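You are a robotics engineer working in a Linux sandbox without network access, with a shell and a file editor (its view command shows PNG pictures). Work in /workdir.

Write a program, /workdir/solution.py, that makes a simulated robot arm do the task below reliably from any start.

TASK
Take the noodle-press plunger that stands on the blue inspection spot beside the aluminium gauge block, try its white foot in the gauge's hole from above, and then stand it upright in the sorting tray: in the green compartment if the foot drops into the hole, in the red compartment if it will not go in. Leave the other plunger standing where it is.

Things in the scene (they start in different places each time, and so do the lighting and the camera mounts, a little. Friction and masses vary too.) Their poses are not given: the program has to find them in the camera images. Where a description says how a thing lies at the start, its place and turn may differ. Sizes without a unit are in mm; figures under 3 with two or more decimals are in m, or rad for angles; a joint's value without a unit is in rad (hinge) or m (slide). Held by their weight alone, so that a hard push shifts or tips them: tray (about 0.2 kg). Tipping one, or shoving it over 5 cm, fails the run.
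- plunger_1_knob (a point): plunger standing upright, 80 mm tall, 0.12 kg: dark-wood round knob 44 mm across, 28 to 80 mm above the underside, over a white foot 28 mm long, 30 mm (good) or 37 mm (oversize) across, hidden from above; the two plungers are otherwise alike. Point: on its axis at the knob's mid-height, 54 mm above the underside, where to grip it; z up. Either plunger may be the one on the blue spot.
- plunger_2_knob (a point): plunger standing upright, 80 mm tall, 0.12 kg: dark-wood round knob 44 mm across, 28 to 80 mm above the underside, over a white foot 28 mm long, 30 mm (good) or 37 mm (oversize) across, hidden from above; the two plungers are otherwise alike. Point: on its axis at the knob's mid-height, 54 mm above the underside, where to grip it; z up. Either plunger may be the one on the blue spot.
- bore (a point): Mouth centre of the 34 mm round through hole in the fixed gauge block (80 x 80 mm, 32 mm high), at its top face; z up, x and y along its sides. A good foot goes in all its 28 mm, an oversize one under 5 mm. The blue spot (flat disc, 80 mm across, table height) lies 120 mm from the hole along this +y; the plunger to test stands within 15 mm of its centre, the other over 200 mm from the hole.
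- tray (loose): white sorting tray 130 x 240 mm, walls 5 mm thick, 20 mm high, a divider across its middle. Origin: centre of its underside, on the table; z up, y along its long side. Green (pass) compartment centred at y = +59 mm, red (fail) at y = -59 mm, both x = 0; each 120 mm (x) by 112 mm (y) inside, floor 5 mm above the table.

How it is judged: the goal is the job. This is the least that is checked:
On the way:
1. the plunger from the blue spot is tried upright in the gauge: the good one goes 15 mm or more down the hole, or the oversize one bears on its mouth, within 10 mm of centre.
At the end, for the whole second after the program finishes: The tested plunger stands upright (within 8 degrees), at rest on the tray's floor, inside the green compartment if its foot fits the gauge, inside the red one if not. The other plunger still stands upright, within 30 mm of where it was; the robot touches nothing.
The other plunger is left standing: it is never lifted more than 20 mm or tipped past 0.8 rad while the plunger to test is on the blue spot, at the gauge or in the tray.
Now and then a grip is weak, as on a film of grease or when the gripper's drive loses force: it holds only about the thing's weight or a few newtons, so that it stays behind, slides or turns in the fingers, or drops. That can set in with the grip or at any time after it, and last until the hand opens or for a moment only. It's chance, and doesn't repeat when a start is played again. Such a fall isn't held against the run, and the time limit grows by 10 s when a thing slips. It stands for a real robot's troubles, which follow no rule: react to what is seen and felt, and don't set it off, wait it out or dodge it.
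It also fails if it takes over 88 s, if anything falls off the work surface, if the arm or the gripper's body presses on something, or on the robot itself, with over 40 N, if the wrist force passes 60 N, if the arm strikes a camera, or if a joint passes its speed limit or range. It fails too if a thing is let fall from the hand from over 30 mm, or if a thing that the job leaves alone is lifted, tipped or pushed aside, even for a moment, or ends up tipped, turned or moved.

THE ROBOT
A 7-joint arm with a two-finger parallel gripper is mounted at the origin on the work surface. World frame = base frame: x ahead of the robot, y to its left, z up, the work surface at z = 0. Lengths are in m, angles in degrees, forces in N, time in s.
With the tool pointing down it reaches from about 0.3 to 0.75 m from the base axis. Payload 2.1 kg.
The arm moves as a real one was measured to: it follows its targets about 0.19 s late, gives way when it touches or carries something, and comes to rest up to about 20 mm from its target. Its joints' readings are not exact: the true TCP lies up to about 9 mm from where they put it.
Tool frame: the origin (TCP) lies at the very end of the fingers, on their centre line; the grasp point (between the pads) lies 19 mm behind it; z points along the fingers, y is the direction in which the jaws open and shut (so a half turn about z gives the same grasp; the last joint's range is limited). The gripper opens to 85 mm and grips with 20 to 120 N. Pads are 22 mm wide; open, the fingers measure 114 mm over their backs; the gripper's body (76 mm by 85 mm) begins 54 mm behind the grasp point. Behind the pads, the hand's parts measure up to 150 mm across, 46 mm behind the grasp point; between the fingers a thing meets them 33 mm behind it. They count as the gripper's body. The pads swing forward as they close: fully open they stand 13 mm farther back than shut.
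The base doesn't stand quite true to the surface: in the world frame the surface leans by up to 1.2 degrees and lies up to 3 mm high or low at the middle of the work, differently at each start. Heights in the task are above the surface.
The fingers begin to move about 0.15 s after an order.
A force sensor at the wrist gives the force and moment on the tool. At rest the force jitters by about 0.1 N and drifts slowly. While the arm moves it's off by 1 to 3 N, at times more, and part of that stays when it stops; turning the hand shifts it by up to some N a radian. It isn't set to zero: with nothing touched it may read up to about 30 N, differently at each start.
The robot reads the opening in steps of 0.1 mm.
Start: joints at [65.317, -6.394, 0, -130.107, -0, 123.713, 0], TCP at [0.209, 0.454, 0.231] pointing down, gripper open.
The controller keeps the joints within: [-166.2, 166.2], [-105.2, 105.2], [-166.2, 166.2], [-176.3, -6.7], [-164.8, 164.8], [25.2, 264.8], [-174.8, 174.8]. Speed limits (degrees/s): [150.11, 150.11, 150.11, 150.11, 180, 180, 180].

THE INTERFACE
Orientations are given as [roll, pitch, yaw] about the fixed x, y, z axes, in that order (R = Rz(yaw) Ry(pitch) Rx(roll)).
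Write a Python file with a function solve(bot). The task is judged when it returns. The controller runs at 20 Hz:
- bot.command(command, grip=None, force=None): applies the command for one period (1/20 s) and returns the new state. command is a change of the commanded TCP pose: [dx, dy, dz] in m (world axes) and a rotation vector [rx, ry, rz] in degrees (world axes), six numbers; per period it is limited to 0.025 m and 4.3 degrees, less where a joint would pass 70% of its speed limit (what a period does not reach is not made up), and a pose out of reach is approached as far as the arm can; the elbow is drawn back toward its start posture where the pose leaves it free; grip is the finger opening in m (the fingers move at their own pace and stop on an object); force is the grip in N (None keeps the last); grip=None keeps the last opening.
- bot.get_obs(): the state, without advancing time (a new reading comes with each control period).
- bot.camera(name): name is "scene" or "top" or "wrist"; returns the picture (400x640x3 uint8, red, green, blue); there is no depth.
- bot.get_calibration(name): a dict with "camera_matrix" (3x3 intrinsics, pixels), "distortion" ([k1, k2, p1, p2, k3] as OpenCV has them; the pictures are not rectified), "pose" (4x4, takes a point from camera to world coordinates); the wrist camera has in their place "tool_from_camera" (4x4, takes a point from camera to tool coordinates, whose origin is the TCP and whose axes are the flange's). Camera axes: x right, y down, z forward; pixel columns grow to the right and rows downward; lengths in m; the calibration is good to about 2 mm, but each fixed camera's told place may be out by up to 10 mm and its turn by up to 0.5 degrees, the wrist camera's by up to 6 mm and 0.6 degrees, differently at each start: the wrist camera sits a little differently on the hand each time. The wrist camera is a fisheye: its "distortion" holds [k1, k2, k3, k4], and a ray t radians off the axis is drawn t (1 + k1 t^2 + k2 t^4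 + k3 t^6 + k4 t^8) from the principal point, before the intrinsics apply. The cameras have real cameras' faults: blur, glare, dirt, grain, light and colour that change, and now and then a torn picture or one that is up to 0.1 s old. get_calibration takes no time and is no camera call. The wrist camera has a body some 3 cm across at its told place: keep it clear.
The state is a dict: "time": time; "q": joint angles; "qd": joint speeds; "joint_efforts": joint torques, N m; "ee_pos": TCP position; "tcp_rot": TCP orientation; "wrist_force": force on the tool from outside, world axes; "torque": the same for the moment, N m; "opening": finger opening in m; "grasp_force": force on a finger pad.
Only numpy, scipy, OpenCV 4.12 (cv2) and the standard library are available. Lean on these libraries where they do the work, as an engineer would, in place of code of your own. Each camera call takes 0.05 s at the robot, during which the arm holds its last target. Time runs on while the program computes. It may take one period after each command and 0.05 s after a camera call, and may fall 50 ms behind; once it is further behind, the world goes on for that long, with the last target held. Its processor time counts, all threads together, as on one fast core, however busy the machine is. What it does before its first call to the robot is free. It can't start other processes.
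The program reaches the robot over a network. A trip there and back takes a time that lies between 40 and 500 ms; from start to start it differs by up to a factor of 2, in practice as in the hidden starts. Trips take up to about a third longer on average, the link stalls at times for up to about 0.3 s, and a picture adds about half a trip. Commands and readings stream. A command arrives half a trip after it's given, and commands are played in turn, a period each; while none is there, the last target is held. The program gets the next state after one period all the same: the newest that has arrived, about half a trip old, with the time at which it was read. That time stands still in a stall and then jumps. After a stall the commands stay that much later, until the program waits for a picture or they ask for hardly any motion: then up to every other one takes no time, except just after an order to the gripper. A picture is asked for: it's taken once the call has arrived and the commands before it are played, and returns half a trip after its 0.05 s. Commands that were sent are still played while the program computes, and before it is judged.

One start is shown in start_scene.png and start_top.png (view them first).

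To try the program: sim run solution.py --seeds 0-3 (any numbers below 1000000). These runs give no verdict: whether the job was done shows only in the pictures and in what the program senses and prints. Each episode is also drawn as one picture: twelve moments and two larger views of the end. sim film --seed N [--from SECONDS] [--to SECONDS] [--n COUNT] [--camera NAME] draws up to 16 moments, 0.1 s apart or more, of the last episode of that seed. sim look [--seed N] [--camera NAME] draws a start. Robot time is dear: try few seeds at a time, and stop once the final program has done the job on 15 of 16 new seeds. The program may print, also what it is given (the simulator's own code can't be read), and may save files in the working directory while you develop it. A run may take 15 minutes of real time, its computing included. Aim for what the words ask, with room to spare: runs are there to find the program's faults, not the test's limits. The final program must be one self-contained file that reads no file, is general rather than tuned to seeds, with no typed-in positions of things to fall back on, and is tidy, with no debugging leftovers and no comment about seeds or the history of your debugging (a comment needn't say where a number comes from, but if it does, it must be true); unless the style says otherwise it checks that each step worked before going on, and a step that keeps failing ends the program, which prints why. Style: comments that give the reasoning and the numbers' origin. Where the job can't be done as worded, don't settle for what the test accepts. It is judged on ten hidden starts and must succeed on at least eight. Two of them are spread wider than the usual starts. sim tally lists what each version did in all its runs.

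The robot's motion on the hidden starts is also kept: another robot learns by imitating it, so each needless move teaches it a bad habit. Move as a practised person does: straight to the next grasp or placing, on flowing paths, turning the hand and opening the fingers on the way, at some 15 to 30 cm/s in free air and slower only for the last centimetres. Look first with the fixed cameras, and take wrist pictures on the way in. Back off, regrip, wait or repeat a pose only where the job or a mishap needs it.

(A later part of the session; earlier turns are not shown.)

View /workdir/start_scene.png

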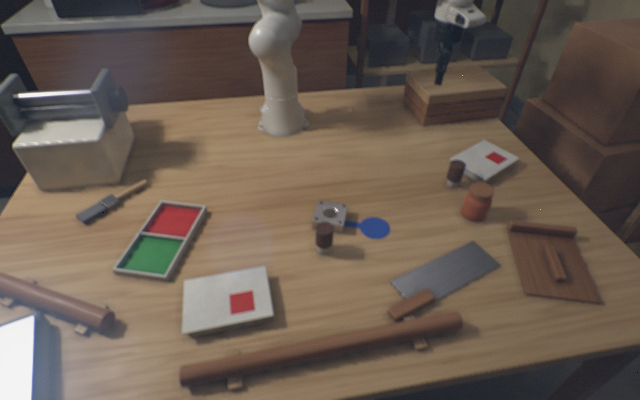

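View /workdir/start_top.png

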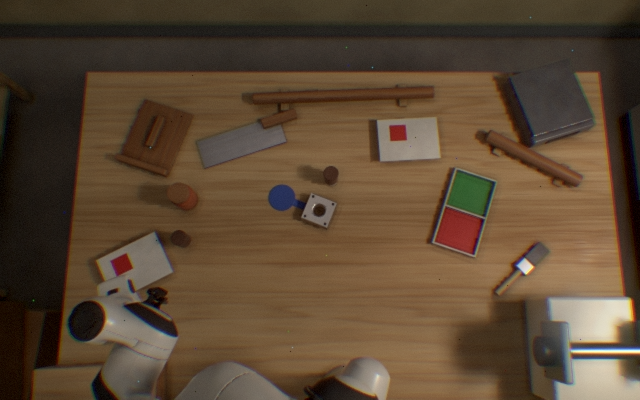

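```bash
cd /workdir; sim film --seed 8 --from 11 --to 16 --n 12; python3 -c "
from show import *
R=[]
for s,ks in ((8,(1,2,3)),(13,(2,4,6))):
    W=[im for n,im,o in load(s)['pics'] if n=='wrist']
    R.append(np.hstack([W[k] for k in ks]))
cv2.imwrite('m1.png',np.vstack(R)[...,::-1])"
```

View /workdir/pics/film_30_13.png

View /workdir/m1.png

```text
picture: /workdir/pics/part_2_8.png
```

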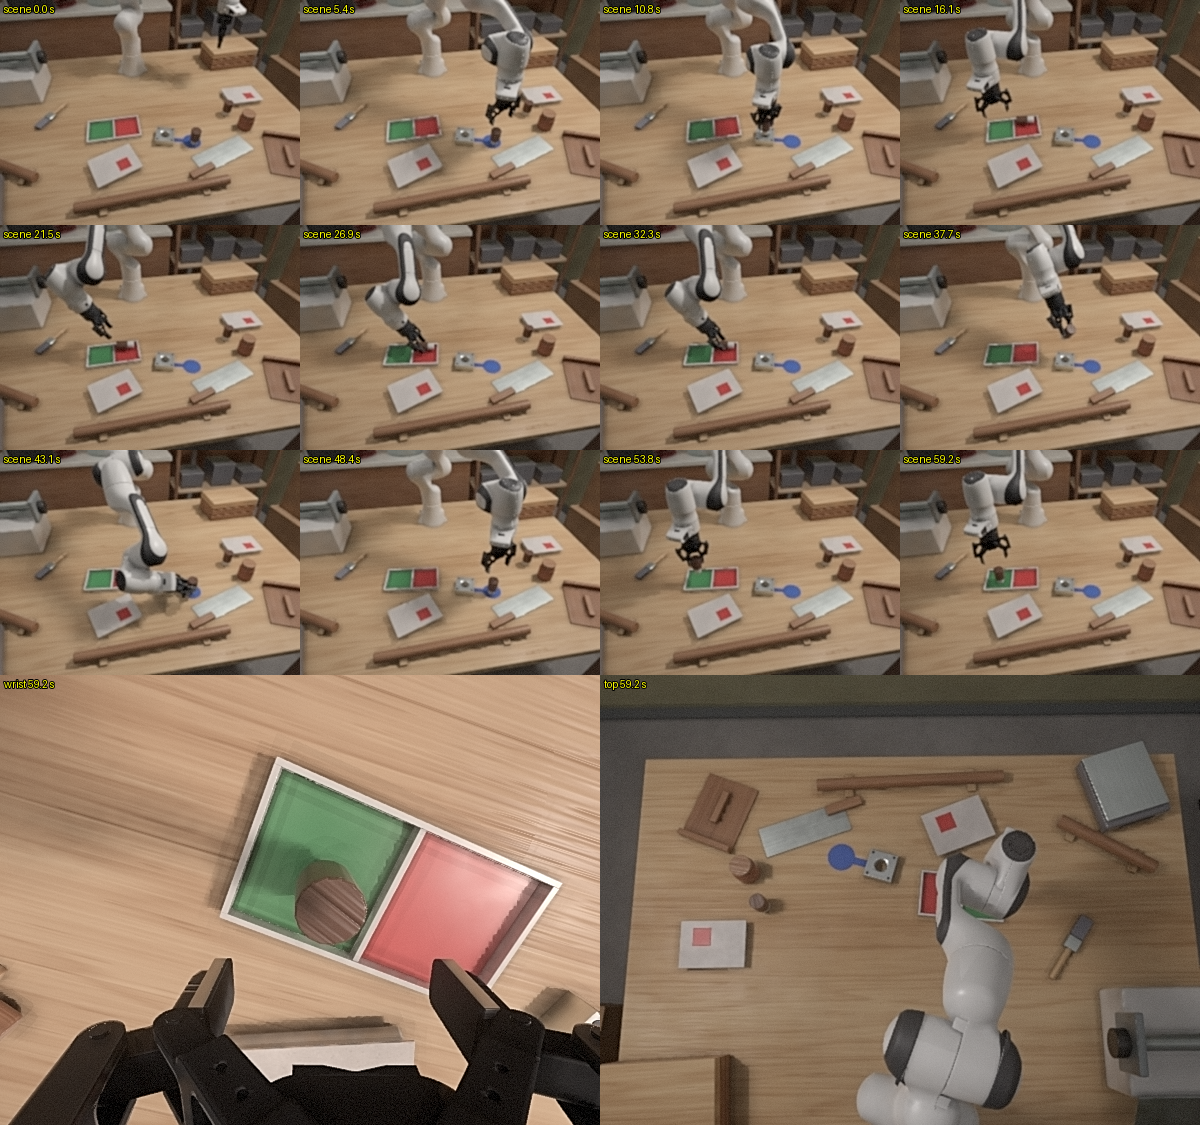

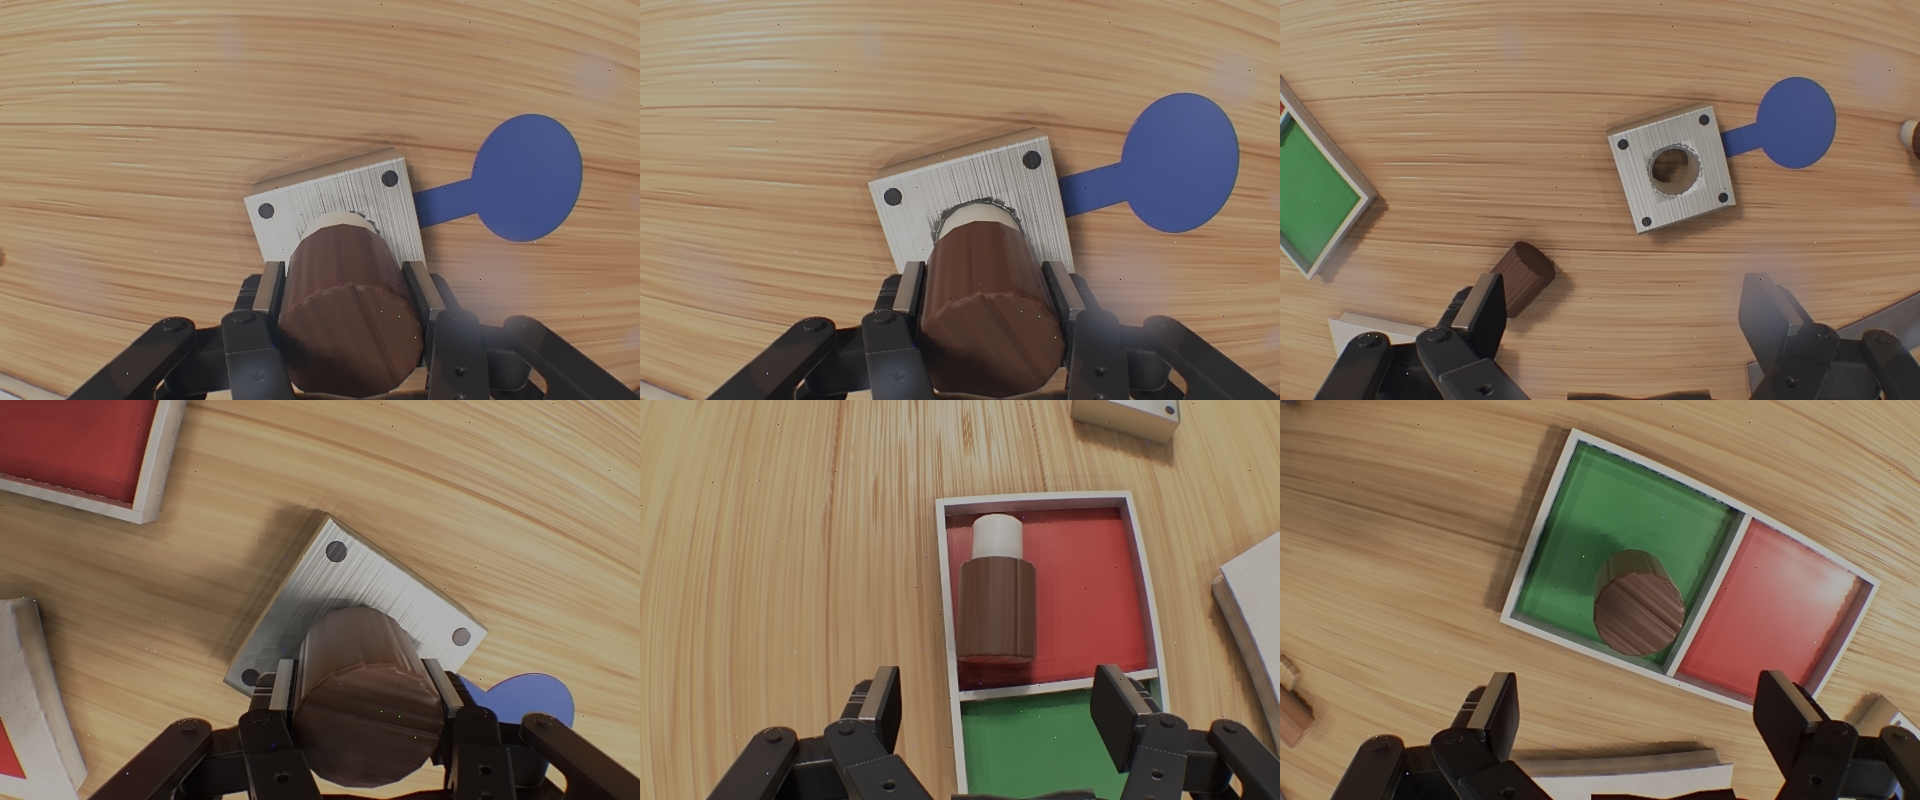

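```bash
cd /workdir; python3 - <<'E'
def rep(a,b):
    global s
    assert a in s,a
    s=s.replace(a,b)
s=open('p3_job.py').read()
rep('''        height = self.table() + CARRY_H - self.to_foot()[2]
        if self.other is not None and apart(np.linspace(start, end, 30), self.other).min() < 0.07:
            height += 0.03  # over the other plunger's top
''','''        passes_other = self.other is not None and apart(np.linspace(start, end, 30), self.other).min() < 0.07
        height = self.table() + (PLUNGER_H + 0.03 if passes_other else CARRY_H) - self.to_foot()[2]
        height = max(height, start[2] + 0.065)  # should the plunger stay behind, the fingers pass over it
''')
open('p3_job.py','w').write(s)
E
cat > p0_head.py <<'E'
"""Try a plunger's foot in the gauge, and stand the plunger in the green or the red compartment.

1. The two fixed cameras find the gauge, the tray and the plungers, to some 20 mm.
2. A wrist picture on the way in measures the knob, and the hand grips it from above.
3. Over the gauge, one wrist picture shows both the held knob and the hole. Only the offset between
   them is used, since the foot has 2 mm of play and neither arm nor camera is that true.
4. The foot is felt down. A second picture shows whether it went in or is borne by the mouth.
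5. The plunger is stood in its compartment, and a last picture checks that.

A plunger that slides in the fingers is taken afresh; one that is lost is looked for, and stood up
if it lies. The plunger to test is the one on the blue spot. Where the spot is empty, the program
says so and takes the plunger nearest the gauge.
"""
E
cat > build.sh <<'E'
cat p0_head.py p1_vision.py p2_arm.py p3_job.py | grep -v '"DBG' > solution.py
E
sh build.sh; python3 -m pyflakes solution.py 2>&1 | head; awk 'length>120{print FILENAME": "FNR}' solution.py; wc -l solution.py; sed -n '/the arm$/,$p' solution.py
```

```bash
cd /workdir; sed -n '1,/- the arm$/p' solution.py
```

```text
solution.py: 453
solution.py: 844
solution.py: 888
1016 solution.py
# ---------------------------------------------------------------- the arm

DT = 0.05
FREE_SPEED, ACCEL, TURN_SPEED = 0.30, 0.8, np.radians(55)  # peak values of a move in free air
SETTLE = 0.3  # s before a picture: the arm is 0.19 s late, and a picture may be 0.1 s old
# The arm gives way at about 0.6 N/mm (measured). Feeling its way, it goes so slowly that the goal is
# only OVERRUN past a contact when the readings show it (8 N), and never lets it lead by more than MAX_LEAD.
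TOUCH_SPEED, OVERRUN, MAX_LEAD = 0.03, 0.014, 0.020


def hand_rotation(turn):
    """The hand's turn is [yaw, pitch]: the jaws stay level, and at pitch 0 it points down."""
    return Rot.from_euler("xyz", [np.pi, turn[1], turn[0]])


def bearing(p):
    """Of a place, seen from the base. At this yaw the wrist isn't twisted."""
    return np.arctan2(p[1], p[0])


class Slipped(Exception):
    """The plunger is not, or no longer, properly in the hand."""


class Arm:
    """Smooth moves toward a goal pose. The arm sags and sticks by some mm, so its miss (where it
    is, less where it was told to be) is tracked and taken off the commands."""

    def __init__(self, bot):
        self.bot, self.state = bot, bot.get_obs()
        self.goal, self.turn = self.pos, np.radians([self.state["tcp_rot"][2], 0])
        self.sent, self.sent_rot = self.pos, hand_rotation(self.turn)
        self.miss, self.offset = np.zeros(3), np.zeros(3)  # as known, and as allowed for so far
        self.lag = 0.5  # s from a command to the reading that shows it; measured at the first look
        self.clock, self.commands = 0.0, [np.r_[-1.0, self.sent]]
        self.readings = [self.state]
        self.holding = False

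    pos = property(lambda self: np.array(self.state["ee_pos"]))
    rot = property(lambda self: Rot.from_euler("xyz", self.state["tcp_rot"], degrees=True))
    lift = property(lambda self: self.state["wrist_force"][2])
    opening = property(lambda self: self.state["opening"])
    time = property(lambda self: self.state["time"])

    def step(self, learn=False, **gripper):
        """One period toward the goal. `learn` (for all axes or for each) turns on the tracking of the
        miss. That is for the last stretch of an approach: the joints' friction makes it depend on
        the direction of travel, and a contact would falsify it."""
        self.offset += (self.miss - self.offset).clip(-0.0015, 0.0015)
        target, rot = self.goal - self.offset, hand_rotation(self.turn)
        spin = (rot * self.sent_rot.inv()).as_rotvec(degrees=True)
        self.state = self.bot.command([*(target - self.sent), *spin], **gripper)
        self.clock = max(self.clock + DT, self.time)  # runs on when the link stalls
        self.commands = self.commands[-80:] + [np.r_[self.clock - DT / 2, self.sent], np.r_[self.clock, target]]
        self.sent, self.sent_rot = target, rot
        if self.time > self.readings[-1]["time"]:
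            self.readings = self.readings[-40:] + [self.state]
            # Compare with the command one lag ago, along the axes that were about still then:
            # there the lag need not be known well.
            times, *axes = np.array(self.commands).T
            then = np.array([np.interp(self.time - self.lag + np.array([-0.15, 0, 0.15]), times, a) for a in axes])
            still = np.exp(-(np.ptp(then, axis=1) / 0.004) ** 2)
            self.miss = (self.miss + 0.2 * still * learn * (self.pos - then[:, 1] - self.miss)).clip(-0.025, 0.025)
        if self.holding and self.opening < 0.030:  # well under the knob's 44 mm
            raise Slipped("the plunger has left the fingers")

    def move(self, *points, turn=None, speed=FREE_SPEED, learn=False, **gripper):
        """Pass by the points to the last one. Each leg eases in and out and starts before the one
        before it has ended, which rounds the corners. The hand turns during the longest leg."""
        start, first = self.goal, self.turn
        legs = np.diff([start, *points], axis=0)
        lengths = np.linalg.norm(legs, axis=1)
        spin = np.zeros(2) if turn is None else turn - first
        main = lengths.argmax()
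        # A smoothstep's speed peaks at 1.5 length / time, its acceleration at 6 length / time^2.
        times = np.maximum(1.5 * lengths / speed, np.sqrt(6 * lengths / ACCEL)) + DT
        times[main] = max(times[main], 1.5 * np.linalg.norm(spin) / TURN_SPEED)
        begins = np.r_[0, np.cumsum(times[:-1] - 0.45 * np.minimum(times[:-1], times[1:]))]
        for t in np.arange(DT, begins[-1] + times[-1] + DT, DT):
            u = ((t - begins) / times).clip(0, 1)
            u = u * u * (3 - 2 * u)
            self.goal, self.turn = start + u @ legs, first + u[main] * spin
            self.step(learn, **gripper)
            gripper = {}

    def wait(self, done, limit, learn=False):
        """Hold the goal until done(), or for `limit` seconds; returns done()."""
        for _ in range(round(limit / DT)):
            if done():
                break
            self.step(learn)
        return done()

    def stopped(self, span):
        """Whether the hand's height has stayed put over the last `span` seconds of readings."""
        z = [r["ee_pos"][2] for r in self.readings if r["time"] > self.time - span - DT / 2]
        return len(z) > 2 and np.ptp(z) < 0.0006

    def pause(self, seconds):
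        self.wait(lambda: False, seconds)

    def picture(self, name):
        image = self.bot.camera(name)
        self.state = self.bot.get_obs()
        return image

    def note_rest(self):
        """At rest in free air the miss can be read off directly."""
        if np.linalg.norm(self.pos - self.sent) > 0.025:
            # More than friction explains: the controller has cut commands short. Go on from here.
            self.goal, self.sent, self.offset = self.pos, self.pos, np.zeros(3)
        if (self.rot * self.sent_rot.inv()).magnitude() > np.radians(3.5):
            self.sent_rot = self.rot
        self.miss = self.pos - self.sent


# ---------------------------------------------------------------- the job

# Grip 3 mm above the knob's middle: that keeps the fingertips 6 mm off the block with the foot
# right in, and the knob's top 10 mm off the palm.
GRIP_ABOVE = 0.003
GRIP_FORCE = 50     # N: some 40 times the plunger's weight, so a 10 N push doesn't shift it
CARRY_H = 0.075     # of the foot: clears the block even if the knob slides to the end of the pads
FULL_DEPTH = 0.025  # of the foot's 28 mm, so that the knob doesn't knock on the block
HOVER = 0.07        # of the TCP over the knob's middle: the open fingers clear its top by 55 mm
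LEAN = np.radians(30)
KNOB_SCORE = 0.55   # in trial wrist pictures knobs scored over 0.6, and chance fits up to 0.53
SEARCH_SCORE = 0.45  # likewise for a Search: over 0.5, and up to 0.43 for the hole
ATTEMPTS = 4


def within_reach(p):
    return (apart(p, 0) > 0.28) & (apart(p, 0) < 0.78)


class Job:
    def __init__(self, bot):
        self.arm = Arm(bot)
        self.calibration = {name: bot.get_calibration(name) for name in ("top", "scene", "wrist")}
        self.mount = np.array(self.calibration["wrist"]["tool_from_camera"], float)
        self.hole = self.gauge_yaw = self.cells = self.other = None
        self.held = None  # the knob's middle and axis in the tool frame
        self.fits = None  # the gauge's verdict
        self.first_top = self.wood = None
        self.home = self.arm.pos, self.arm.turn

    def table(self):
        return self.hole[2] - BLOCK_H

    def cell(self):
        """The middle of the floor of the compartment that the verdict calls for."""
        return np.r_[self.cells[0 if self.fits else 1][:2], self.table() + TRAY_FLOOR]

    def is_sorted(self, knob):
        """Within 35 mm of the middle, the foot is clear of the walls whichever way the tray is turned."""
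        return self.fits is not None and apart(knob, self.cell()) < 0.035

    # ---- looking

    def fixed_view(self, name, image):
        return View(image, self.calibration[name], np.array(self.calibration[name]["pose"]))

    def wrist_view(self, image):
        hand = np.eye(4)
        hand[:3, :3], hand[:3, 3] = self.arm.rot.as_matrix(), self.arm.pos
        return View(image, self.calibration["wrist"], hand @ self.mount)

    def tool_view(self, image):
        return View(image, self.calibration["wrist"], self.mount)

    def survey(self):
        """Find everything with the fixed cameras; returns the knob of the plunger to test."""
        arm = self.arm
        for tries_left in (2, 1, 0):
            images = [arm.picture("top")]
            between = arm.time
            images.append(arm.picture("scene"))
            # A picture takes 1.5 trips and 0.05 s; a command shows after a trip, a period and 0.19 s.
            arm.lag = min((arm.time - between - 0.05) / 1.5, 0.65) + DT + 0.19
            top, scene = self.fixed_view("top", images[0]), self.fixed_view("scene", images[1])

            self.first_top = images[0]

            # Each camera's told pose may be some 25 mm out on the table. Shift both to meet at the gauge.
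            gauges = [find_gauge(top), find_gauge(scene)]
            score, self.hole, self.gauge_yaw = max(gauges, key=lambda g: g[0])
            agree = apart(gauges[0][1], gauges[1][1]) < 0.06
            if agree:
                self.hole, self.gauge_yaw = (gauges[0][1] + gauges[1][1]) / 2, gauges[0][2]
                top.eye += self.hole - gauges[0][1]
                scene.eye += self.hole - gauges[1][1]
            if not agree and (tries_left or score < 0.75):
                trouble = "the gauge can't be made out"
                continue

            trays = [find_tray(top), find_tray(scene)]
            agree_tray = all(apart(trays[0][i], trays[1][i]) < 0.05 for i in (1, 2))
            score, *cells = max(trays, key=lambda t: t[0])
            self.cells = np.mean([t[1:] for t in trays], 0) if agree_tray else np.array(cells)
            if not agree_tray and (tries_left or score < 0.4):
                trouble = "the tray can't be made out"
                continue

            # In trial pictures knobs scored about 0.6 or more, and the best of the clutter about 0.5.
            spot = spot_of(self.hole, self.gauge_yaw)
            found = [f for f in find_plungers(top, scene, spot, 0.012 if agree else 0.024)
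                     if apart(f[1], self.hole) > 0.055]
            knobs = [p for s, p in found if s > 0.4 and apart(p, spot) < 0.025][:1]  # no clutter is there
            knobs = knobs or [p for s, p in found[:2] if s > (0.55 if tries_left else 0.48)]
            knobs.sort(key=lambda p: apart(p, self.hole))
            # The plunger to test doesn't always stand on the spot. The other is said to be over
            # 200 mm from the hole, so take the nearer; if neither is that near, both must be seen.
            if len(knobs) == 2 or (knobs and apart(knobs[0], self.hole) < 0.19):
                self.other = next((p for _, p in found if p is not knobs[0]), None)
                if apart(knobs[0], spot) > SPOT_R:
                    print("No plunger stands on the blue spot; taking the one nearest the gauge (distances "
                          "from the hole: %s mm)." % ", ".join("%.0f" % (1e3 * apart(p, self.hole)) for p in knobs))
                return knobs[0]
            trouble = "the plunger to test can't be made out"
        raise Failure(trouble + " in the fixed cameras")

    def look_from_above(self, knob):
        """Measure a standing knob from above, with the hand open; returns its middle and the view."""
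        self.arm.pause(SETTLE)
        for _ in range(2):  # a second picture in case the first was a bad one
            image = self.arm.picture("wrist")
            score, shift = find_pads(self.tool_view(image))
            if score > 0.6:  # the pads show how the camera really sits on the hand
                self.mount[:3, 3] -= shift
            view = self.wrist_view(image)
            score, middle = find_standing(view, knob, 0.042)
            if score > KNOB_SCORE:
                if self.wood is None:
                    self.wood = wood_colour(view, middle)
                    # What the fixed cameras got wrong here, they got wrong nearby too.
                    self.hole, self.cells = self.hole + middle - knob, self.cells + middle - knob
                self.arm.note_rest()
                return middle, view
        raise Slipped("the plunger isn't standing where it should")

    def look_at_gauge(self):
        """Measure the held knob and the hole in one picture, so that the camera's and the arm's
        errors drop out of the offset between them."""
        arm = self.arm
        for _ in range(3):
            image = arm.picture("wrist")
            knob_score, middle, axis = find_held(self.tool_view(image), *self.held)
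            view = self.wrist_view(image)
            hidden = self.hidden_by_hand(view, arm.pos + arm.rot.apply(middle), arm.rot.apply(axis))
            hole_score, hole, yaw = find_hole(view, self.hole, self.gauge_yaw, 0.016, hidden)
            if knob_score > 0.25 and hole_score > 0.45:  # the knob is often in the hand's shadow
                self.held, self.hole, self.gauge_yaw = (middle, axis), hole, yaw
                return
            arm.pause(0.2)  # if the plunger has just dropped, the fingers will show it
        raise Failure("the wrist camera can't make out the %s" % ("gauge" if knob_score > 0.25 else "held knob"))

    def hidden_by_hand(self, view, middle, axis):
        """A test for pixels that the plunger or the fingers cover."""
        foot = circle(middle - KNOB_MID * axis, HOLE_R + 0.002, 16)[0]
        hull = cv2.convexHull(view.project(np.r_[knob_outline(middle, axis, view.eye, 6)[0], foot]).astype(np.float32))
        fingertips = view.project(self.arm.pos + self.arm.rot.apply([-0.011, 0, 0]))[1]
        return lambda px: np.array([v > fingertips or cv2.pointPolygonTest(hull, (u, v), True) > -6 for u, v in px])

    # ---- handling

    def to_foot(self, turn=None):
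        """From the TCP to the centre of the held plunger's underside, now or at another turn."""
        middle, axis = self.held
        return (self.arm.rot if turn is None else hand_rotation(turn)).apply(middle - KNOB_MID * axis)

    def upright_pitch(self):
        """The hand's pitch at which the held plunger is upright."""
        return np.arctan2(-self.held[1][0], -self.held[1][2])

    def grip_yaw(self, knob):
        """The yaw nearest to an untwisted wrist that keeps the fingers off the block and the other plunger."""
        yaws = bearing(knob) + np.radians(np.arange(-90, 91, 15))
        fingers = knob + np.linspace(-0.057, 0.057, 7)[:, None, None] * heading(yaws + np.pi / 2)
        cost = 0.003 * abs(yaws - yaws.mean())
        for centre, room in ((self.hole, 0.06), (self.other, 0.07)):
            if centre is not None:
                cost += np.maximum(room - apart(fingers, centre).min(0), 0)
        return yaws[cost.argmin()]

    def pick(self, knob):
        """Go to a standing plunger, measure it from above, and grip it."""
        arm = self.arm
        above = knob + HOVER * UP
        if np.linalg.norm(arm.goal - above) > 0.03:
            arm.move(above + 0.035 * UP, above, turn=[self.grip_yaw(knob), 0], grip=OPEN)
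        knob, _ = self.look_from_above(knob)
        tcp = knob + (GRIP_ABOVE - PAD_BACK) * UP
        arm.move(tcp + 0.055 * UP, tcp, speed=0.15, learn=True)  # in line before the fingers pass the top
        self.grip(knob, UP)

    def grip(self, middle, axis):
        """Close on the knob once the hand has come to its goal around it."""
        arm = self.arm
        arm.wait(lambda: np.linalg.norm(arm.pos - arm.goal) < 0.004, arm.lag + 1.2, learn=True)
        arm.step(grip=0.0, force=GRIP_FORCE)
        arm.wait(lambda: arm.opening < 0.03 or (arm.opening < 0.047 and arm.state["grasp_force"] > 10), 1.6)
        if not 0.038 < arm.opening < 0.047:
            raise Slipped("the fingers didn't close on the knob")
        self.held = arm.rot.inv().apply(middle - arm.pos), arm.rot.inv().apply(axis)
        arm.holding = True

    def release(self, opening=OPEN):
        """Open the fingers, and take the push off the arm so that it doesn't spring down."""
        arm = self.arm
        arm.holding = False
        arm.goal = np.r_[arm.goal[:2], arm.pos[2]]
        arm.step(grip=opening)
        if not arm.wait(lambda: arm.opening > 0.05, 2.0):
            raise Failure("the fingers don't open")

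    def carry(self, place, clearance):
        """Lift the plunger and bring its foot to `clearance` over the place."""
        arm = self.arm
        start, end = arm.goal, place - self.to_foot()
        passes_other = self.other is not None and apart(np.linspace(start, end, 30), self.other).min() < 0.07
        height = self.table() + (PLUNGER_H + 0.03 if passes_other else CARRY_H) - self.to_foot()[2]
        height = max(height, start[2] + 0.065)  # should the plunger stay behind, the fingers pass over it
        arm.miss[:2] = 0  # the way ahead will stick the joints differently
        arm.move(np.r_[start[:2], height], np.r_[end[:2], height], end + clearance * UP)

    def lower(self, place, depth, push, tolerance):
        """Feel the foot down to `depth` below the place, or until something bears it with `push` N.
        Returns the TCP's positions while it was borne, or None if it got all the way down."""
        arm = self.arm
        free, borne, waited, stuck = arm.lift, [], 0.0, 0.0
        centred, speed = False, min(TOUCH_SPEED, OVERRUN / arm.lag)
        for t in np.arange(0, 10, DT):
            aim = place - self.to_foot()
            height, in_line = arm.pos[2] - aim[2], apart(arm.pos, aim) < tolerance
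            if height < 0.003 - depth:
                return None
            settling = t < arm.lag + 0.15  # the readings are still those of the move before
            if settling:
                free = np.median([r["wrist_force"][2] for r in arm.readings[-5:]])
            elif arm.lift - free > 2:
                borne.append(arm.pos)
                centred |= in_line
            # A foot that has landed to one side gets a second in which to slide to the middle.
            if borne and arm.lift - free > push and arm.stopped(0.15) and (centred or len(borne) > 1 / DT):
                break
            if stuck > arm.lag + 1:  # the force is in doubt, but the hand is clearly held up
                break
            lowest = aim[2] - depth
            if height > 0.003 and not in_line and waited < 0.6:  # give the hand time to get in line
                lowest = aim[2]
                waited += DT * (arm.goal[2] <= lowest)
            if not settling:
                lowest = max(lowest, arm.pos[2] - MAX_LEAD)
            z = min(arm.goal[2], max(arm.goal[2] - speed * DT, lowest))
            stuck = stuck + DT if arm.pos[2] - z > 0.008 and arm.stopped(0.3) else 0.0
            arm.goal = np.r_[arm.goal[:2] + (aim - arm.goal)[:2].clip(-0.001, 0.001), z]
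            steer = height > -0.004  # deeper than that the hole guides the foot, and the arm gives way
            arm.step(learn=np.array([steer, steer, False]))
        return np.array(borne + [arm.pos])

    def try_in_gauge(self):
        """Lower the foot into the hole, and set self.fits."""
        arm = self.arm
        self.carry(self.hole, 0.02)
        arm.pause(SETTLE)
        self.look_at_gauge()
        for _ in range(3):
            askew = abs(self.upright_pitch() - arm.turn[1]) > np.radians(4)
            if askew or (arm.pos + self.to_foot() - self.hole)[2] < 0.008:
                # It has turned in the fingers, or is too low to be steered: lift it clear and set it straight.
                turn = [arm.turn[0], self.upright_pitch()]
                clear = self.hole + 0.02 * UP - self.to_foot(turn)
                arm.move(np.r_[arm.goal[:2], clear[2] + 0.01], clear, turn=turn, speed=0.1)
                arm.pause(SETTLE)
                self.look_at_gauge()
            arm.note_rest()
            borne = self.lower(self.hole, FULL_DEPTH, push=4.0, tolerance=0.002)
            # The hand also goes down if the knob slides in the fingers: the picture has the last word.
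            self.look_at_gauge()
            depth = (self.hole - arm.pos - self.to_foot())[2]
            if depth > (0.013 if borne is None else 0.018):  # an oversize foot goes in under 5 mm
                self.fits = True
            # A good foot has 2 mm of play and the chamfer adds nearly 3, so it can't be stopped within
            # 3 mm of the middle. The nearest approach counts: pressing makes the soft arm drift outward.
            elif borne is not None and -0.004 < depth < 0.008 and apart(borne + self.to_foot(), self.hole).min() < 0.003:
                self.fits = False
            if self.fits is not None:
                return
        raise Failure("the foot could not be brought to the middle of the hole")

    def has_slid(self):
        """Whether the plunger sits clearly otherwise than it was taken (the pictures are good to about 3 mm)."""
        return abs(self.held[0][2] + PAD_BACK - GRIP_ABOVE) > 0.008 or abs(self.upright_pitch()) > np.radians(5)

    def regrip(self):
        """Take a fresh hold of a plunger that has slid, while the gauge bears it."""
        print("The plunger has slid in the fingers; taking a fresh hold.")
        arm = self.arm
        middle = arm.pos + arm.rot.apply(self.held[0])
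        if self.fits:
            middle[2] = self.hole[2] - FOOT_H + KNOB_MID
        self.release()
        arm.move(middle + (GRIP_ABOVE - PAD_BACK) * UP, turn=[arm.turn[0], 0], speed=0.1)
        self.grip(middle, UP)

    def set_down(self, place):
        """Lower the plunger onto the place and let go. Returns where its knob should now be."""
        if self.lower(place, 0.035, push=2.5, tolerance=0.02) is None:
            raise Slipped("the foot met nothing to stand on")
        foot = self.arm.pos + self.to_foot()
        self.release()
        return np.r_[foot[:2], place[2] + KNOB_MID]

    def sort(self):
        """Stand the plunger in its compartment and draw back; returns where its knob should be."""
        self.carry(self.cell(), 0.018)  # the surface's lean leaves the floor's height unsure by about 10 mm
        knob = self.set_down(self.cell())
        self.arm.move(np.r_[self.arm.goal[:2], knob[2] + HOVER])
        return knob

    def confirm(self, knob):
        """Check that the plunger stands in its compartment, on a floor of the right colour."""
        knob, view = self.look_from_above(knob)
        if not self.is_sorted(knob):
            raise Slipped("the plunger stands too far from the compartment's middle")
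        colour, sign = ("green", 1) if self.fits else ("red", -1)
        if sign * floor_tint(view, knob) < 0.2:
            raise Failure("the floor under the plunger doesn't look %s; the tray may have been moved" % colour)
        print("The foot %s; the plunger stands in the %s compartment." % ("fits" if self.fits else "doesn't fit", colour))

    # ---- after a mishap

    def search(self):
        arm = self.arm
        arm.pause(SETTLE)
        view = self.wrist_view(arm.picture("wrist"))
        arm.note_rest()
        tips = arm.pos + arm.rot.apply([[-0.01, side * arm.opening / 2, -0.013] for side in (-1, 1)])
        return Search(view, self.wood, view.project(tips))

    def search_over(self, place):
        """Rise, and look down from high over the place, where the wrist camera takes in some 30 by 50 cm.
        Returns the plunger's (middle, axis), or None."""
        arm = self.arm
        height = self.table() + 0.19
        if arm.goal[2] < height - 0.09:  # first get the fingers clear of it
            arm.move(np.r_[arm.goal[:2], height - 0.06])
        arm.move(np.r_[place[:2], height], turn=[bearing(place), 0])
        search, found = self.search(), []
        for p in search.places(self.table() + 0.03, 4):
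            for rest in [0.003] + [BLOCK_H] * int(apart(p, self.hole) < 0.06):
                base = p + (self.table() + rest) * UP
                found += [search.standing(base + KNOB_MID * UP, 0.03), search.lying(base + KNOB_R * UP, 0.021)]
        found = [f for f in found if f[0] > SEARCH_SCORE and (self.other is None or apart(f[1], self.other) > 0.04)]
        return max(found, key=lambda f: f[0])[1:] if found else None

    def find_again(self):
        """Find the lost plunger, and stand it up if it lies; returns its knob."""
        arm = self.arm
        if self.wood is None:
            raise Failure("the wrist camera finds no plunger where the fixed cameras saw it")
        last = arm.pos
        arm.holding = False
        arm.step(grip=OPEN)
        arm.pause(0.4)
        found = self.search_over(last)
        if found is None:
            # It has rolled out of sight: clear the top camera's view, and see what has darkened since the start.
            arm.move(self.home[0], turn=self.home[1])
            arm.pause(SETTLE)
            before, now = (self.fixed_view("top", image).log_at(MAP + KNOB_R * UP)
                           for image in (self.first_top, arm.picture("top")))
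            darker = (before - now).max(-1)
            change = (disc_mean(darker, 0.018) - disc_mean(darker, 0.06)) * within_reach(MAP)
            found = self.search_over(peaks(change, 0.04, 1)[0])
        if found is None:
            raise Failure("the plunger can't be found again")
        if not within_reach(found[0]):
            raise Failure("the plunger has rolled out of reach")
        return found[0] if found[1] is UP else self.stand_up(*found)

    def stand_up(self, middle, axis):
        """Stand a lying plunger on the blue spot, where the table is clear all round; returns its knob.
        The hand takes it leaning 30 degrees toward the knob's top, and so leans 60 the other way once
        the plunger is upright, which still keeps its body 45 mm off the table."""
        arm = self.arm

        def grasp(middle, axis, near_yaw):
            """Of the two yaws that put the jaws across the axis, the one nearer to near_yaw."""
            yaw = near_yaw + (bearing(axis) - near_yaw + np.pi / 2) % np.pi - np.pi / 2
            turn = np.array([yaw, LEAN * np.sign(heading(yaw) @ axis)])
            ahead = hand_rotation(turn).apply(UP)
            return middle + 0.005 * UP + PAD_BACK * ahead, ahead, turn  # 5 mm high: the pads' corners clear the table

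        tcp, ahead, turn = grasp(middle, axis, bearing(middle))
        arm.move(tcp - 0.09 * ahead, turn=turn, grip=0.07)
        score, middle, seen = self.search().lying(middle, 0.015)
        if score < SEARCH_SCORE or seen @ axis < 0.8:
            raise Slipped("the plunger doesn't lie as it seemed to")
        axis = seen
        tcp, ahead, turn = grasp(middle, axis, turn[0])
        arm.move(tcp - 0.05 * ahead, tcp, turn=turn, speed=0.1, learn=True)
        self.grip(middle, axis)
        # In the tray it may lie against a wall. The knob alone reads 42.9 mm (measured); more means that
        # a finger is outside the wall and would take the tray along, so work upward until it is over it.
        while apart(middle, self.cells).min() < 0.08 and arm.opening > 0.0436:
            self.release(0.07)
            tcp = tcp + 0.006 * UP
            if tcp[2] > middle[2] + 0.012:
                raise Failure("the plunger lies too close to the tray's wall to be gripped")
            arm.move(tcp, learn=True)
            self.grip(middle, axis)

        # Leaning across the line from the base keeps the wrist within its reach and range; of the
        # two sides, the hand takes the one away from the other plunger.
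        place = spot_of(self.hole, self.gauge_yaw)
        turns = [np.array([bearing(place) + side * np.pi / 2, self.upright_pitch()]) for side in (-1, 1)]
        avoid = self.hole if self.other is None else self.other
        turn = max(turns, key=lambda t: hand_rotation(t).apply(UP) @ (avoid - place))
        end = place - self.to_foot(turn)
        arm.move(np.r_[tcp[:2], self.table() + 0.15])
        arm.move(end + 0.1 * UP, turn=turn)
        arm.move(end + 0.025 * UP, speed=0.15)
        arm.pause(arm.lag)
        arm.note_rest()
        knob = self.set_down(place)
        arm.move(arm.goal - 0.03 * hand_rotation(turn).apply(UP) + 0.08 * UP)
        arm.move(knob + HOVER * UP, turn=[self.grip_yaw(knob), 0])
        return knob

    # ---- all of it

    def run(self):
        knob = self.survey()
        for _ in range(ATTEMPTS):
            try:
                if knob is None:
                    knob = self.find_again()
                if not self.is_sorted(knob):
                    self.pick(knob)
                    if self.fits is None:
                        self.try_in_gauge()
                        if self.has_slid():
                            self.regrip()
                    knob = self.sort()
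                return self.confirm(knob)
            except Slipped as mishap:
                print("Mishap: %s." % mishap)
                knob = None
        raise Failure("%d attempts went wrong" % ATTEMPTS)


def solve(bot):
    try:
        Job(bot).run()
    except Failure as failure:
        print("Stopped: %s." % failure)
```

```text
"""Try a plunger's foot in the gauge, and stand the plunger in the green or the red compartment.

1. The two fixed cameras find the gauge, the tray and the plungers, to some 20 mm.
2. A wrist picture on the way in measures the knob, and the hand grips it from above.
3. Over the gauge, one wrist picture shows both the held knob and the hole. Only the offset between
   them is used, since the foot has 2 mm of play and neither arm nor camera is that true.
4. The foot is felt down. A second picture shows whether it went in or is borne by the mouth.
5. The plunger is stood in its compartment, and a last picture checks that.

A plunger that slides in the fingers is taken afresh; one that is lost is looked for, and stood up
if it lies. The plunger to test is the one on the blue spot. Where the spot is empty, the program
says so and takes the plunger nearest the gauge.
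"""
import cv2
import numpy as np
from scipy.optimize import least_squares
from scipy.spatial.transform import Rotation as Rot

cv2.setNumThreads(1)

# Sizes from the task description, in m.
KNOB_R, FOOT_H, PLUNGER_H = 0.022, 0.028, 0.080
KNOB_MID = (FOOT_H + PLUNGER_H) / 2
FOOT_R = 0.0167  # halfway between the good and the oversize foot
HOLE_R, BLOCK_HALF, BLOCK_H = 0.017, 0.040, 0.032
SPOT_R, SPOT_DIST = 0.040, 0.120
CELL_PITCH, TRAY_FLOOR, TRAY_WALL = 0.118, 0.005, 0.020
OPEN, PAD_BACK = 0.085, 0.019

# Sizes measured in wrist pictures.
SCREW_AT, SCREW_R = 0.031, 0.004  # the four dark screw heads on the block
KNOB_SEEN_R = 0.0218              # facets make the knob's outline a little narrower,
KNOB_SEEN_HALF = 0.025            # and bevels a little shorter, than its full size

UP = np.array([0.0, 0.0, 1.0])
NO_SHIFT = np.zeros((1, 3))


class Failure(Exception):
    """The job cannot go on; the message says why."""


# ---------------------------------------------------------------- geometry

def unit(v):
    return v / np.linalg.norm(v, axis=-1, keepdims=True)


def heading(angle):
    angle = np.asarray(angle, float)
    return np.stack([np.cos(angle), np.sin(angle), 0 * angle], -1)


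def apart(a, b):
    """Horizontal distance."""
    return np.linalg.norm((a - b)[..., :2], axis=-1)


def grid(half, step, heights=(0.0,)):
    """Trial shifts: a horizontal square of points at each of the heights."""
    r = np.arange(-half, half + step / 2, step)
    z, y, x = np.meshgrid(heights, r, r, indexing="ij")
    return np.stack([x.ravel(), y.ravel(), z.ravel()], -1)


# An outline is a pair (points, tangents). Closed ones run anticlockwise as the camera sees them.

def circle(centre, radius, n, start=0.0, stop=2 * np.pi):
    a = start + (np.arange(n) + 0.5) / n * (stop - start)
    return centre + radius * heading(a), heading(a + np.pi / 2)


def segment(a, b, n):
    a, b = np.array(a), np.array(b)
    return a + (np.arange(n)[:, None] + 0.5) / n * (b - a), np.tile(unit(b - a), (n, 1))


def join(*outlines):
    return tuple(np.concatenate(part) for part in zip(*outlines))


def corners(centre, half, yaw):
    return centre + half * np.sqrt(2) * heading(yaw + np.pi / 4 + np.arange(4) * np.pi / 2)


def block_outline(hole, yaw, n):
    c = corners(hole, BLOCK_HALF, yaw)
    return join(*[segment(c[i - 1], c[i], n) for i in range(4)])


def gauge_outline(hole, yaw):
    """The block's top edges and screws. The hole's glinting chamfer makes a poor edge."""
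    return join(block_outline(hole, yaw, 12), *[circle(c, SCREW_R, 14) for c in corners(hole, SCREW_AT, yaw)])


def cylinder_outline(middle, axis, radius, half_length, eye, n):
    """Silhouette of a cylinder seen from `eye`."""
    side = unit(np.cross(axis, eye - middle))
    frame = np.array([np.cross(side, axis), side, axis])  # its x faces the camera
    camera = frame @ (eye - middle)
    half = np.arccos(min(radius / camera[0], 0.999))
    end = half_length * UP
    parts = [segment(rim - end, rim + end, n) for rim in radius * heading([-half, half])]
    for face in (end, -end):  # the far half of the rim if the camera sees the face, else the near half
        arc = (half, 2 * np.pi - half) if face @ (camera - face) > 0 else (-half, half)
        parts.append(circle(face, radius, 2 * n, *arc))
    points, tangents = join(*parts)
    sense = np.sign((np.cross(tangents, camera - points) * points).sum(1, keepdims=True))
    return middle + points @ frame, sense * tangents @ frame


def knob_outline(middle, axis, eye, n):
    """A plunger's pose is given by its knob's middle and its axis, from foot to top."""
    return cylinder_outline(middle, axis, KNOB_SEEN_R, KNOB_SEEN_HALF, eye, n)


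def pad_outline():
    """Edges of the open pads in the tool frame, as measured in wrist pictures (mean of 40 starts)."""
    tip, near, far, gap, thick = -0.014, -0.010, 0.010, 0.0427, 0.0076
    parts = []
    for s in (-1, 1):
        y, back = s * gap, s * (gap + thick)
        parts += [segment([near + 0.003, y, tip], [far - 0.004, y, tip], 8),
                  segment([far, y, tip - 0.004], [far, y, tip - 0.018], 8),
                  segment([near, y + s * 0.002, tip], [near, y + s * 0.006, tip], 6),
                  segment([near, back, tip - 0.002], [near, back, tip - 0.009], 4)]
    return join(*parts)


# ---------------------------------------------------------------- pictures

class View:
    """One picture and the camera that took it, with ways to hold an outline against it."""

    def __init__(self, image, calibration, pose):
        self.K, self.dist = np.array(calibration["camera_matrix"]), np.array(calibration["distortion"])
        self.fisheye = "tool_from_camera" in calibration
        self.R, self.eye = pose[:3, :3], pose[:3, 3].copy()
        self.colour = cv2.GaussianBlur(image.astype(np.float32), (0, 0), 0.8)
        # In log colour a step is a ratio, whatever the light; 15 keeps the grain in the darks down.
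        self.log = np.log(self.colour + 15)
        # Edge direction as a doubled angle, of unit length wherever the slope is above the grain's.
        # Unlike contrast, it survives glare and dirt.
        gx, gy = (cv2.Sobel(self.log, -1, i, 1 - i, scale=1 / 8) for i in (1, 0))
        xx, yy, xy = (cv2.transform(p, np.ones((1, 3))) for p in (gx * gx, gy * gy, gx * gy))
        energy = xx + yy + 0.02 ** 2
        self.edges = cv2.merge([(xx - yy) / energy, 2 * xy / energy])

    def project(self, points):
        c = (points - self.eye) @ self.R
        xy = c[..., :2] / np.maximum(c[..., 2:], 1e-3)
        r2 = xy[..., :1] ** 2 + xy[..., 1:] ** 2 + 1e-12
        if self.fisheye:
            t = np.arctan(np.sqrt(r2))
            scale = t * np.polyval([*self.dist[::-1], 1], t * t) / np.sqrt(r2)
        else:  # the fixed cameras' distortion is radial only
            scale = np.polyval([self.dist[4], self.dist[1], self.dist[0], 1], r2)
        return xy * scale * self.K.diagonal()[:2] + self.K[:2, 2]

    def contains(self, pixels):
        return ((pixels > 4) & (pixels < np.array(self.colour.shape[1::-1]) - 5)).all(-1)

    @staticmethod
    def sample(image, pixels):
        where = pixels.reshape(-1, pixels.shape[-2], 2).astype(np.float32)
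        values = cv2.remap(image, where, None, cv2.INTER_LINEAR, borderMode=cv2.BORDER_CONSTANT)
        return values.reshape(*pixels.shape[:-1], -1)

    def median(self):
        return np.median(self.log[::8, ::8], (0, 1))

    def log_at(self, points):
        return self.sample(self.log, self.project(points))

    def normals(self, points, tangents):
        t = unit(self.project(points + 1e-4 * tangents) - self.project(points))
        return np.stack([-t[..., 1], t[..., 0]], -1)

    def probe(self, outline, shifts):
        """For each shift and outline point: how well an edge there runs along the outline
        (-1 to 1), and the log colour just outside less that just inside."""
        n = self.normals(*outline)
        px = self.project(outline[0] + shifts[:, None])
        e = self.sample(self.edges, px)
        along = e[..., 0] * (n[:, 0] ** 2 - n[:, 1] ** 2) + e[..., 1] * 2 * n[:, 0] * n[:, 1]
        return along, self.sample(self.log, px + 1.5 * n) - self.sample(self.log, px - 1.5 * n)

    def edge_score(self, outline, shifts):
        return self.probe(outline, shifts)[0].mean(1)

    def dark_score(self, outline, shifts):
        """Like edge_score, for a thing that is darker than its ground in at least one colour."""
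        along, step = self.probe(outline, shifts)
        most = np.maximum(np.maximum(step[..., 0], step[..., 1]), step[..., 2])
        return np.minimum(along, np.tanh(most / 0.1)).mean(1)

    def fit(self, model, guess, slack, dark=False):
        """Refine the parameters of the outline model(parameters) until it lies on the picture's
        edges. A parameter that strays by its slack costs as much as a point one pixel off.
        With `dark`, edges that are darker on the inside are preferred.
        Returns the parameters and the share of the points that ended on an edge."""
        x = np.array(guess, float)
        for reach in (5, 3, 2):  # px searched to either side
            outline = model(x)
            px, n = self.project(outline[0]), self.normals(*outline)
            offsets = np.arange(-reach - 1, reach + 1.1, 0.5)
            profile = self.sample(self.colour, px[:, None] + offsets[:, None] * n[:, None])
            rise = profile[:, 2:] - profile[:, :-2]
            slope = np.linalg.norm(np.maximum(rise, -0.4 * rise) if dark else rise, axis=-1)
            offsets = offsets[1:-1]
            k = (slope * np.exp(-0.5 * (offsets / (1.5 * reach)) ** 2))[:, 1:-1].argmax(1) + 1
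            a, b, c = (slope[np.arange(len(k)), k + i] for i in (-1, 0, 1))
            crest = (b >= a) & (b >= c) & self.contains(px)
            edge = px + (offsets[k] + crest * 0.25 * (a - c) / np.minimum(a - 2 * b + c, -1e-6))[:, None] * n
            weight = crest * np.tanh(b / 6)

            def misses(p):
                return ((self.project(model(p)[0]) - edge) * n).sum(1)

            x = least_squares(lambda p: np.r_[weight * misses(p), (p - guess) / slack], x,
                              loss="cauchy", f_scale=reach / 4, x_scale=slack, max_nfev=4).x
        return x, np.mean((weight > 0.3) & (abs(misses(x)) < 1.2))


def best_trial(score, trials, shifts):
    """The trial and shift with the highest score(trial, shifts), and that score."""
    scores = np.array([score(trial, shifts) for trial in trials])
    i, j = np.unravel_index(scores.argmax(), scores.shape)
    return trials[i], shifts[j], scores[i, j]


# ---------------------------------------------------------------- the fixed cameras

# The part of the surface that is searched: the arm's reach with a margin, in 4 mm cells.
MAP_STEP = 0.004
MAP = np.stack(np.meshgrid(np.arange(0.12, 0.92, MAP_STEP), np.arange(-0.68, 0.68, MAP_STEP), [0.0],
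                           indexing="ij"), -1)[:, :, 0]


def disc_mean(image, radius):
    k = cv2.getStructuringElement(cv2.MORPH_ELLIPSE, (2 * round(radius / MAP_STEP) + 1,) * 2)
    return cv2.filter2D(image, -1, k / k.sum())


def peaks(image, radius, count):
    """Places on the map of the highest local maxima."""
    size = 2 * round(radius / MAP_STEP) + 1
    i, j = np.nonzero(image >= cv2.dilate(image, np.ones((size, size), np.uint8)))
    best = np.argsort(-image[i, j])[:count]
    return MAP[i[best], j[best]]


def spot_of(hole, yaw):
    return hole + SPOT_DIST * heading(yaw + np.pi / 2) - BLOCK_H * UP


def find_gauge(view):
    """(score, hole, yaw): take the bluest discs, and swing the block round each until it fits."""
    def score(trial, shifts):
        spot, yaw = trial
        hole = spot - spot_of(0, yaw)
        outline = join(circle(spot, SPOT_R, 12), block_outline(hole, yaw, 4), circle(hole, HOLE_R + 0.001, 8))
        along, step = view.probe(outline, shifts)
        bluer = np.tanh((step[:, :12, 0] - step[:, :12, 2]) / 0.2).mean(1)
        darker = np.tanh(step[:, -8:, 1] / 0.2).mean(1)
        return (bluer + along[:, 12:-8].mean(1) + darker) / 3

    flat = view.log_at(MAP)
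    blue = flat[..., 2] - (flat[..., 0] + flat[..., 1]) / 2
    spots = peaks(disc_mean(blue, 0.032) - disc_mean(blue, 0.07), 0.04, 3)
    trials = [(spot, yaw) for spot in spots for yaw in np.radians(np.arange(0, 360, 8))]
    (spot, yaw), shift, _ = best_trial(score, trials, grid(0.016, 0.004))
    trials = [(spot + shift, yaw + a) for a in np.radians(np.arange(-8, 9, 2))]
    (spot, yaw), shift, s = best_trial(score, trials, grid(0.014, 0.002))
    return s, spot + shift - spot_of(0, yaw), yaw


def find_tray(view):
    """(score, green centre, red centre): the two squares side by side that differ most in tint."""
    # The walls hide part of the floor; what is left is centred on the plane halfway up them.
    plane = (TRAY_FLOOR + TRAY_WALL) / 2 * UP

    def score(trial, shifts):
        green, yaw = trial
        cell = green + plane + Rot.from_euler("z", yaw).apply(grid(0.05, 0.025))
        c = view.log_at(np.concatenate([cell, cell - CELL_PITCH * heading(yaw)]) + shifts[:, None])
        tint = (c[..., 1] - c[..., 0]).reshape(len(shifts), 2, -1)
        return tint[:, 0].mean(1) - tint[:, 1].mean(1) - tint.std(2).sum(1)

    flat = view.log_at(MAP + plane)
    greens = peaks(disc_mean(flat[..., 1] - (flat[..., 0] + flat[..., 2]) / 2, 0.05), 0.06, 2)
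    greens = [*greens, *peaks(disc_mean(flat[..., 1] - np.maximum(flat[..., 0], flat[..., 2]), 0.05), 0.06, 2)]
    trials = [(green, yaw) for green in greens for yaw in np.radians(np.arange(0, 360, 10))]
    (green, yaw), shift, _ = best_trial(score, trials, grid(0.01, 0.01))
    trials = [(green + shift, yaw + a) for a in np.radians(np.arange(-9, 10, 3))]
    (green, yaw), shift, s = best_trial(score, trials, grid(0.018, 0.003))
    return s, green + shift, green + shift - CELL_PITCH * heading(yaw)


def find_plungers(top, scene, spot, slop):
    """[(score, knob middle)], best first, of upright knobs that both cameras see, and place
    within `slop` of each other. Flat dark things (labels, shadows) fit in one view only."""
    starts = [spot]
    for view in (top, scene):
        grey = view.log_at(MAP + KNOB_MID * UP)[..., 1]
        starts += list(peaks(disc_mean(grey, 0.04) - disc_mean(grey, 0.018), 0.02, 30))
    shifts = grid(0.024, 0.003)
    side = round(len(shifts) ** 0.5)
    window = np.ones((2 * round(slop / 0.003) + 1,) * 2, np.uint8)

    def best_near(middle):
        a, b = (v.dark_score(knob_outline(middle, UP, v.eye, 4), shifts).astype(np.float32) for v in (top, scene))
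        b = cv2.dilate(b.reshape(side, side), window).ravel()
        both = (a + b + np.minimum(a, b)) / 3
        i = (both + 0.1 * a).argmax()
        return both[i], middle + shifts[i]

    rough = sorted((best_near(p + KNOB_MID * UP) for p in starts), key=lambda f: -f[0])[:14]
    found = []
    for s, p in sorted((best_near(p) for _, p in rough), key=lambda f: -f[0]):
        if all(apart(p, q) > 2 * KNOB_R for _, q in found):
            found.append((s, p))
    return found


# ---------------------------------------------------------------- the wrist camera

def find_pads(view):
    """(score, shift) of the open pads in a view whose frame is the tool's."""
    points, tangents = pad_outline()
    _, shift, _ = best_trial(view.edge_score, [(points, tangents)], grid(0.009, 0.0006, np.arange(-3, 4) * 0.002))
    x, s = view.fit(lambda p: (Rot.from_euler("z", p[3]).apply(points) + p[:3], tangents),
                    np.r_[shift, 0], np.r_[0.005, 0.005, 0.005, 0.01])
    return s, x[:3]


def find_standing(view, guess, reach):
    """(score, middle) of an upright knob within `reach` of the guess."""
    outline = knob_outline(guess, UP, view.eye, 8)
    _, shift, rough = best_trial(view.edge_score, [outline], grid(reach, 0.0015, (-0.01, 0, 0.01)))
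    middle, _ = view.fit(lambda p: knob_outline(p, UP, view.eye, 14), guess + shift, np.full(3, 0.01), dark=True)
    return max(rough, view.edge_score(knob_outline(middle, UP, view.eye, 14), NO_SHIFT)[0]), middle


def find_hole(view, hole, yaw, reach, hidden):
    """(score, hole, yaw) of the gauge within `reach` of the guess; hidden(pixels) tells what the
    hand covers."""
    def visible(hole, yaw):
        px = view.project(gauge_outline(hole, yaw)[0])
        keep = view.contains(px) & ~hidden(px)
        return lambda p: tuple(part[keep] for part in gauge_outline(p[:3], p[3]))

    model = visible(hole, yaw)
    trials = [np.r_[hole + z * UP, yaw + a] for z in (-0.006, 0, 0.006) for a in np.radians([-4, 0, 4])]
    trial, shift, _ = best_trial(lambda p, shifts: view.edge_score(model(p), shifts), trials, grid(reach, 0.001))
    x = trial + np.r_[shift, 0]
    model = visible(x[:3], x[3])
    x, s = view.fit(model, x, np.r_[0.01, 0.01, 0.01, 0.1])
    return s, x[:3], x[3]


def find_held(view, middle, axis):
    """(score, middle, axis) of the knob between the pads, in a view whose frame is the tool's.
    The pads leave it free to slide in x and z and to turn about y."""
    def tilted(angle):
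        return Rot.from_euler("y", angle).apply(axis)

    def outline(p, n=14):
        return knob_outline(p[:3], tilted(p[3]), view.eye, n)

    def search(slides, angles, reach, turn_slack):
        trials = [np.r_[middle * [1, 0, 1] + z * UP, a] for z in slides for a in np.radians(angles)]
        shifts = np.arange(-reach, reach + 1e-6, 0.001)[:, None] * heading(0)
        trial, shift, _ = best_trial(lambda p, s: view.edge_score(outline(p, 8), s), trials, shifts)
        x, _ = view.fit(outline, trial + np.r_[shift, 0], np.r_[0.005, 0.002, 0.005, turn_slack], dark=True)
        return view.edge_score(outline(x), NO_SHIFT)[0], x[:3], tilted(x[3])

    # Turn and depth look much alike from the wrist, so the turn is set free only if the knob has moved.
    unmoved = search([-0.003, 0, 0.003], [0], 0.005, 1e-4)
    if unmoved[0] > 0.68:
        return unmoved
    moved = search(np.arange(-0.024, 0.04, 0.004), np.arange(-32, 33, 4), 0.016, 0.02)
    return moved if moved[0] > max(unmoved[0] + 0.1, 0.55) else unmoved


def floor_tint(view, middle):
    """How much greener (+) or redder (-) than the picture as a whole the floor is beside a standing
    knob, on the camera's side of it. In trial pictures: green over 0.5, red under -0.4, table about 0."""
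    facing = np.arctan2(*(view.eye - middle)[1::-1])
    c = view.log_at(circle(middle - KNOB_MID * UP, 0.032, 24, facing - 1.5, facing + 1.5)[0]) - view.median()
    return np.median(c[:, 1] - c[:, 0])


def wood_colour(view, middle):
    """The knob's log colour, relative to the picture's, so that exposure and tint drop out."""
    return np.median(view.log_at(middle + grid(0.015, 0.003)), 0) - view.median()


class Search:
    """Looks for a plunger in any attitude in one wrist picture. With so much freedom edges alone
    fit the gauge or the table's grain, so the knob's colour and the white foot count as well."""

    def __init__(self, view, wood, fingertips):
        """`wood` is the knob's colour; `fingertips` are the pixels of the two open fingers' tips."""
        self.view = view
        relative = cv2.GaussianBlur(view.log, (0, 0), 1.5) - view.median().astype(np.float32)
        unlike = relative - wood.astype(np.float32)
        red, green, blue = cv2.split(unlike)
        self.wood = np.exp(-((red - green) / 0.16) ** 2 - ((green - blue) / 0.16) ** 2
                           - (np.maximum(green - 0.1, 0) / 0.35) ** 2)
        (left, right), row = np.sort(fingertips[:, 0]).astype(int), int(fingertips[:, 1].min())
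        self.wood[row:, :left + 5] = self.wood[row:, right - 10:] = 0
        # White is lighter than the knob in every colour, and less yellow than the table.
        self.white = (np.tanh(unlike.min(-1).clip(0) / 0.3)
                      * np.tanh((relative[..., 2] - relative[..., 0] - 0.05).clip(0) / 0.1))

    def places(self, height, count):
        """The likeliest places on the map, for a knob at this height."""
        wood = self.view.sample(self.wood, self.view.project(MAP + height * UP))[..., 0]
        return peaks(disc_mean(wood, 0.02), 0.03, count)

    def knob_score(self, middle, axis, shifts=NO_SHIFT):
        view = self.view
        outline = knob_outline(middle, axis, view.eye, 6)
        px, n = view.project(outline[0] + shifts[:, None]), view.normals(*outline)
        rim = view.sample(self.wood, px - 5 * n) - view.sample(self.wood, px + 5 * n)
        return (view.edge_score(outline, shifts) + rim[..., 0].mean(1)) / 2

    def standing(self, guess, reach):
        """(score, middle, axis) of the best upright knob within `reach` of the guess."""
        trials = [guess + z * UP for z in (-0.006, 0.006)]
        middle, shift, score = best_trial(lambda p, s: self.knob_score(p, UP, s), trials, grid(reach, 0.002))
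        return score, middle + shift, UP

    def lying(self, guess, reach):
        """(score, middle, axis) of the best plunger on its side within `reach` of the guess."""
        view = self.view

        def axis_of(p):
            return np.cos(p[4]) * heading(p[3]) + np.sin(p[4]) * UP

        def score(p, shifts):
            axis = axis_of(p)
            foot = p[:3] - (KNOB_MID - FOOT_H / 2) * axis
            patch = foot + grid(0.008, 0.008) @ np.array([axis, heading(p[3] + np.pi / 2), UP])
            white = view.sample(self.white, view.project(patch + shifts[:, None]))[..., 0].mean(1)
            outline = cylinder_outline(foot, axis, FOOT_R, FOOT_H / 2, view.eye, 3)
            return self.knob_score(p[:3], axis, shifts) + 0.2 * (white - 0.8) + 0.15 * view.edge_score(outline, shifts)

        trials = [np.r_[guess, a, 0] for a in np.radians(np.arange(0, 360, 15))]
        x, shift, _ = best_trial(score, trials, grid(reach, 0.003))
        # The second and third elevations are those of a plunger propped on a wall.
        trials = [x + np.r_[shift + z * UP, a, e] for z in (-0.005, 0.005) for a in (-0.12, 0, 0.12) for e in (0, -0.3, 0.3)]
        x, shift, s = best_trial(lambda p, s: score(p, s) - 0.1 * abs(p[4]), trials, grid(0.006, 0.001))
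        x, _ = view.fit(lambda p: knob_outline(p[:3], axis_of(p), view.eye, 14), x + np.r_[shift, 0, 0],
                        np.r_[0.005, 0.005, 0.002, 0.1, 0.005], dark=True)
        return s, x[:3], axis_of(x)


# ---------------------------------------------------------------- the arm
```

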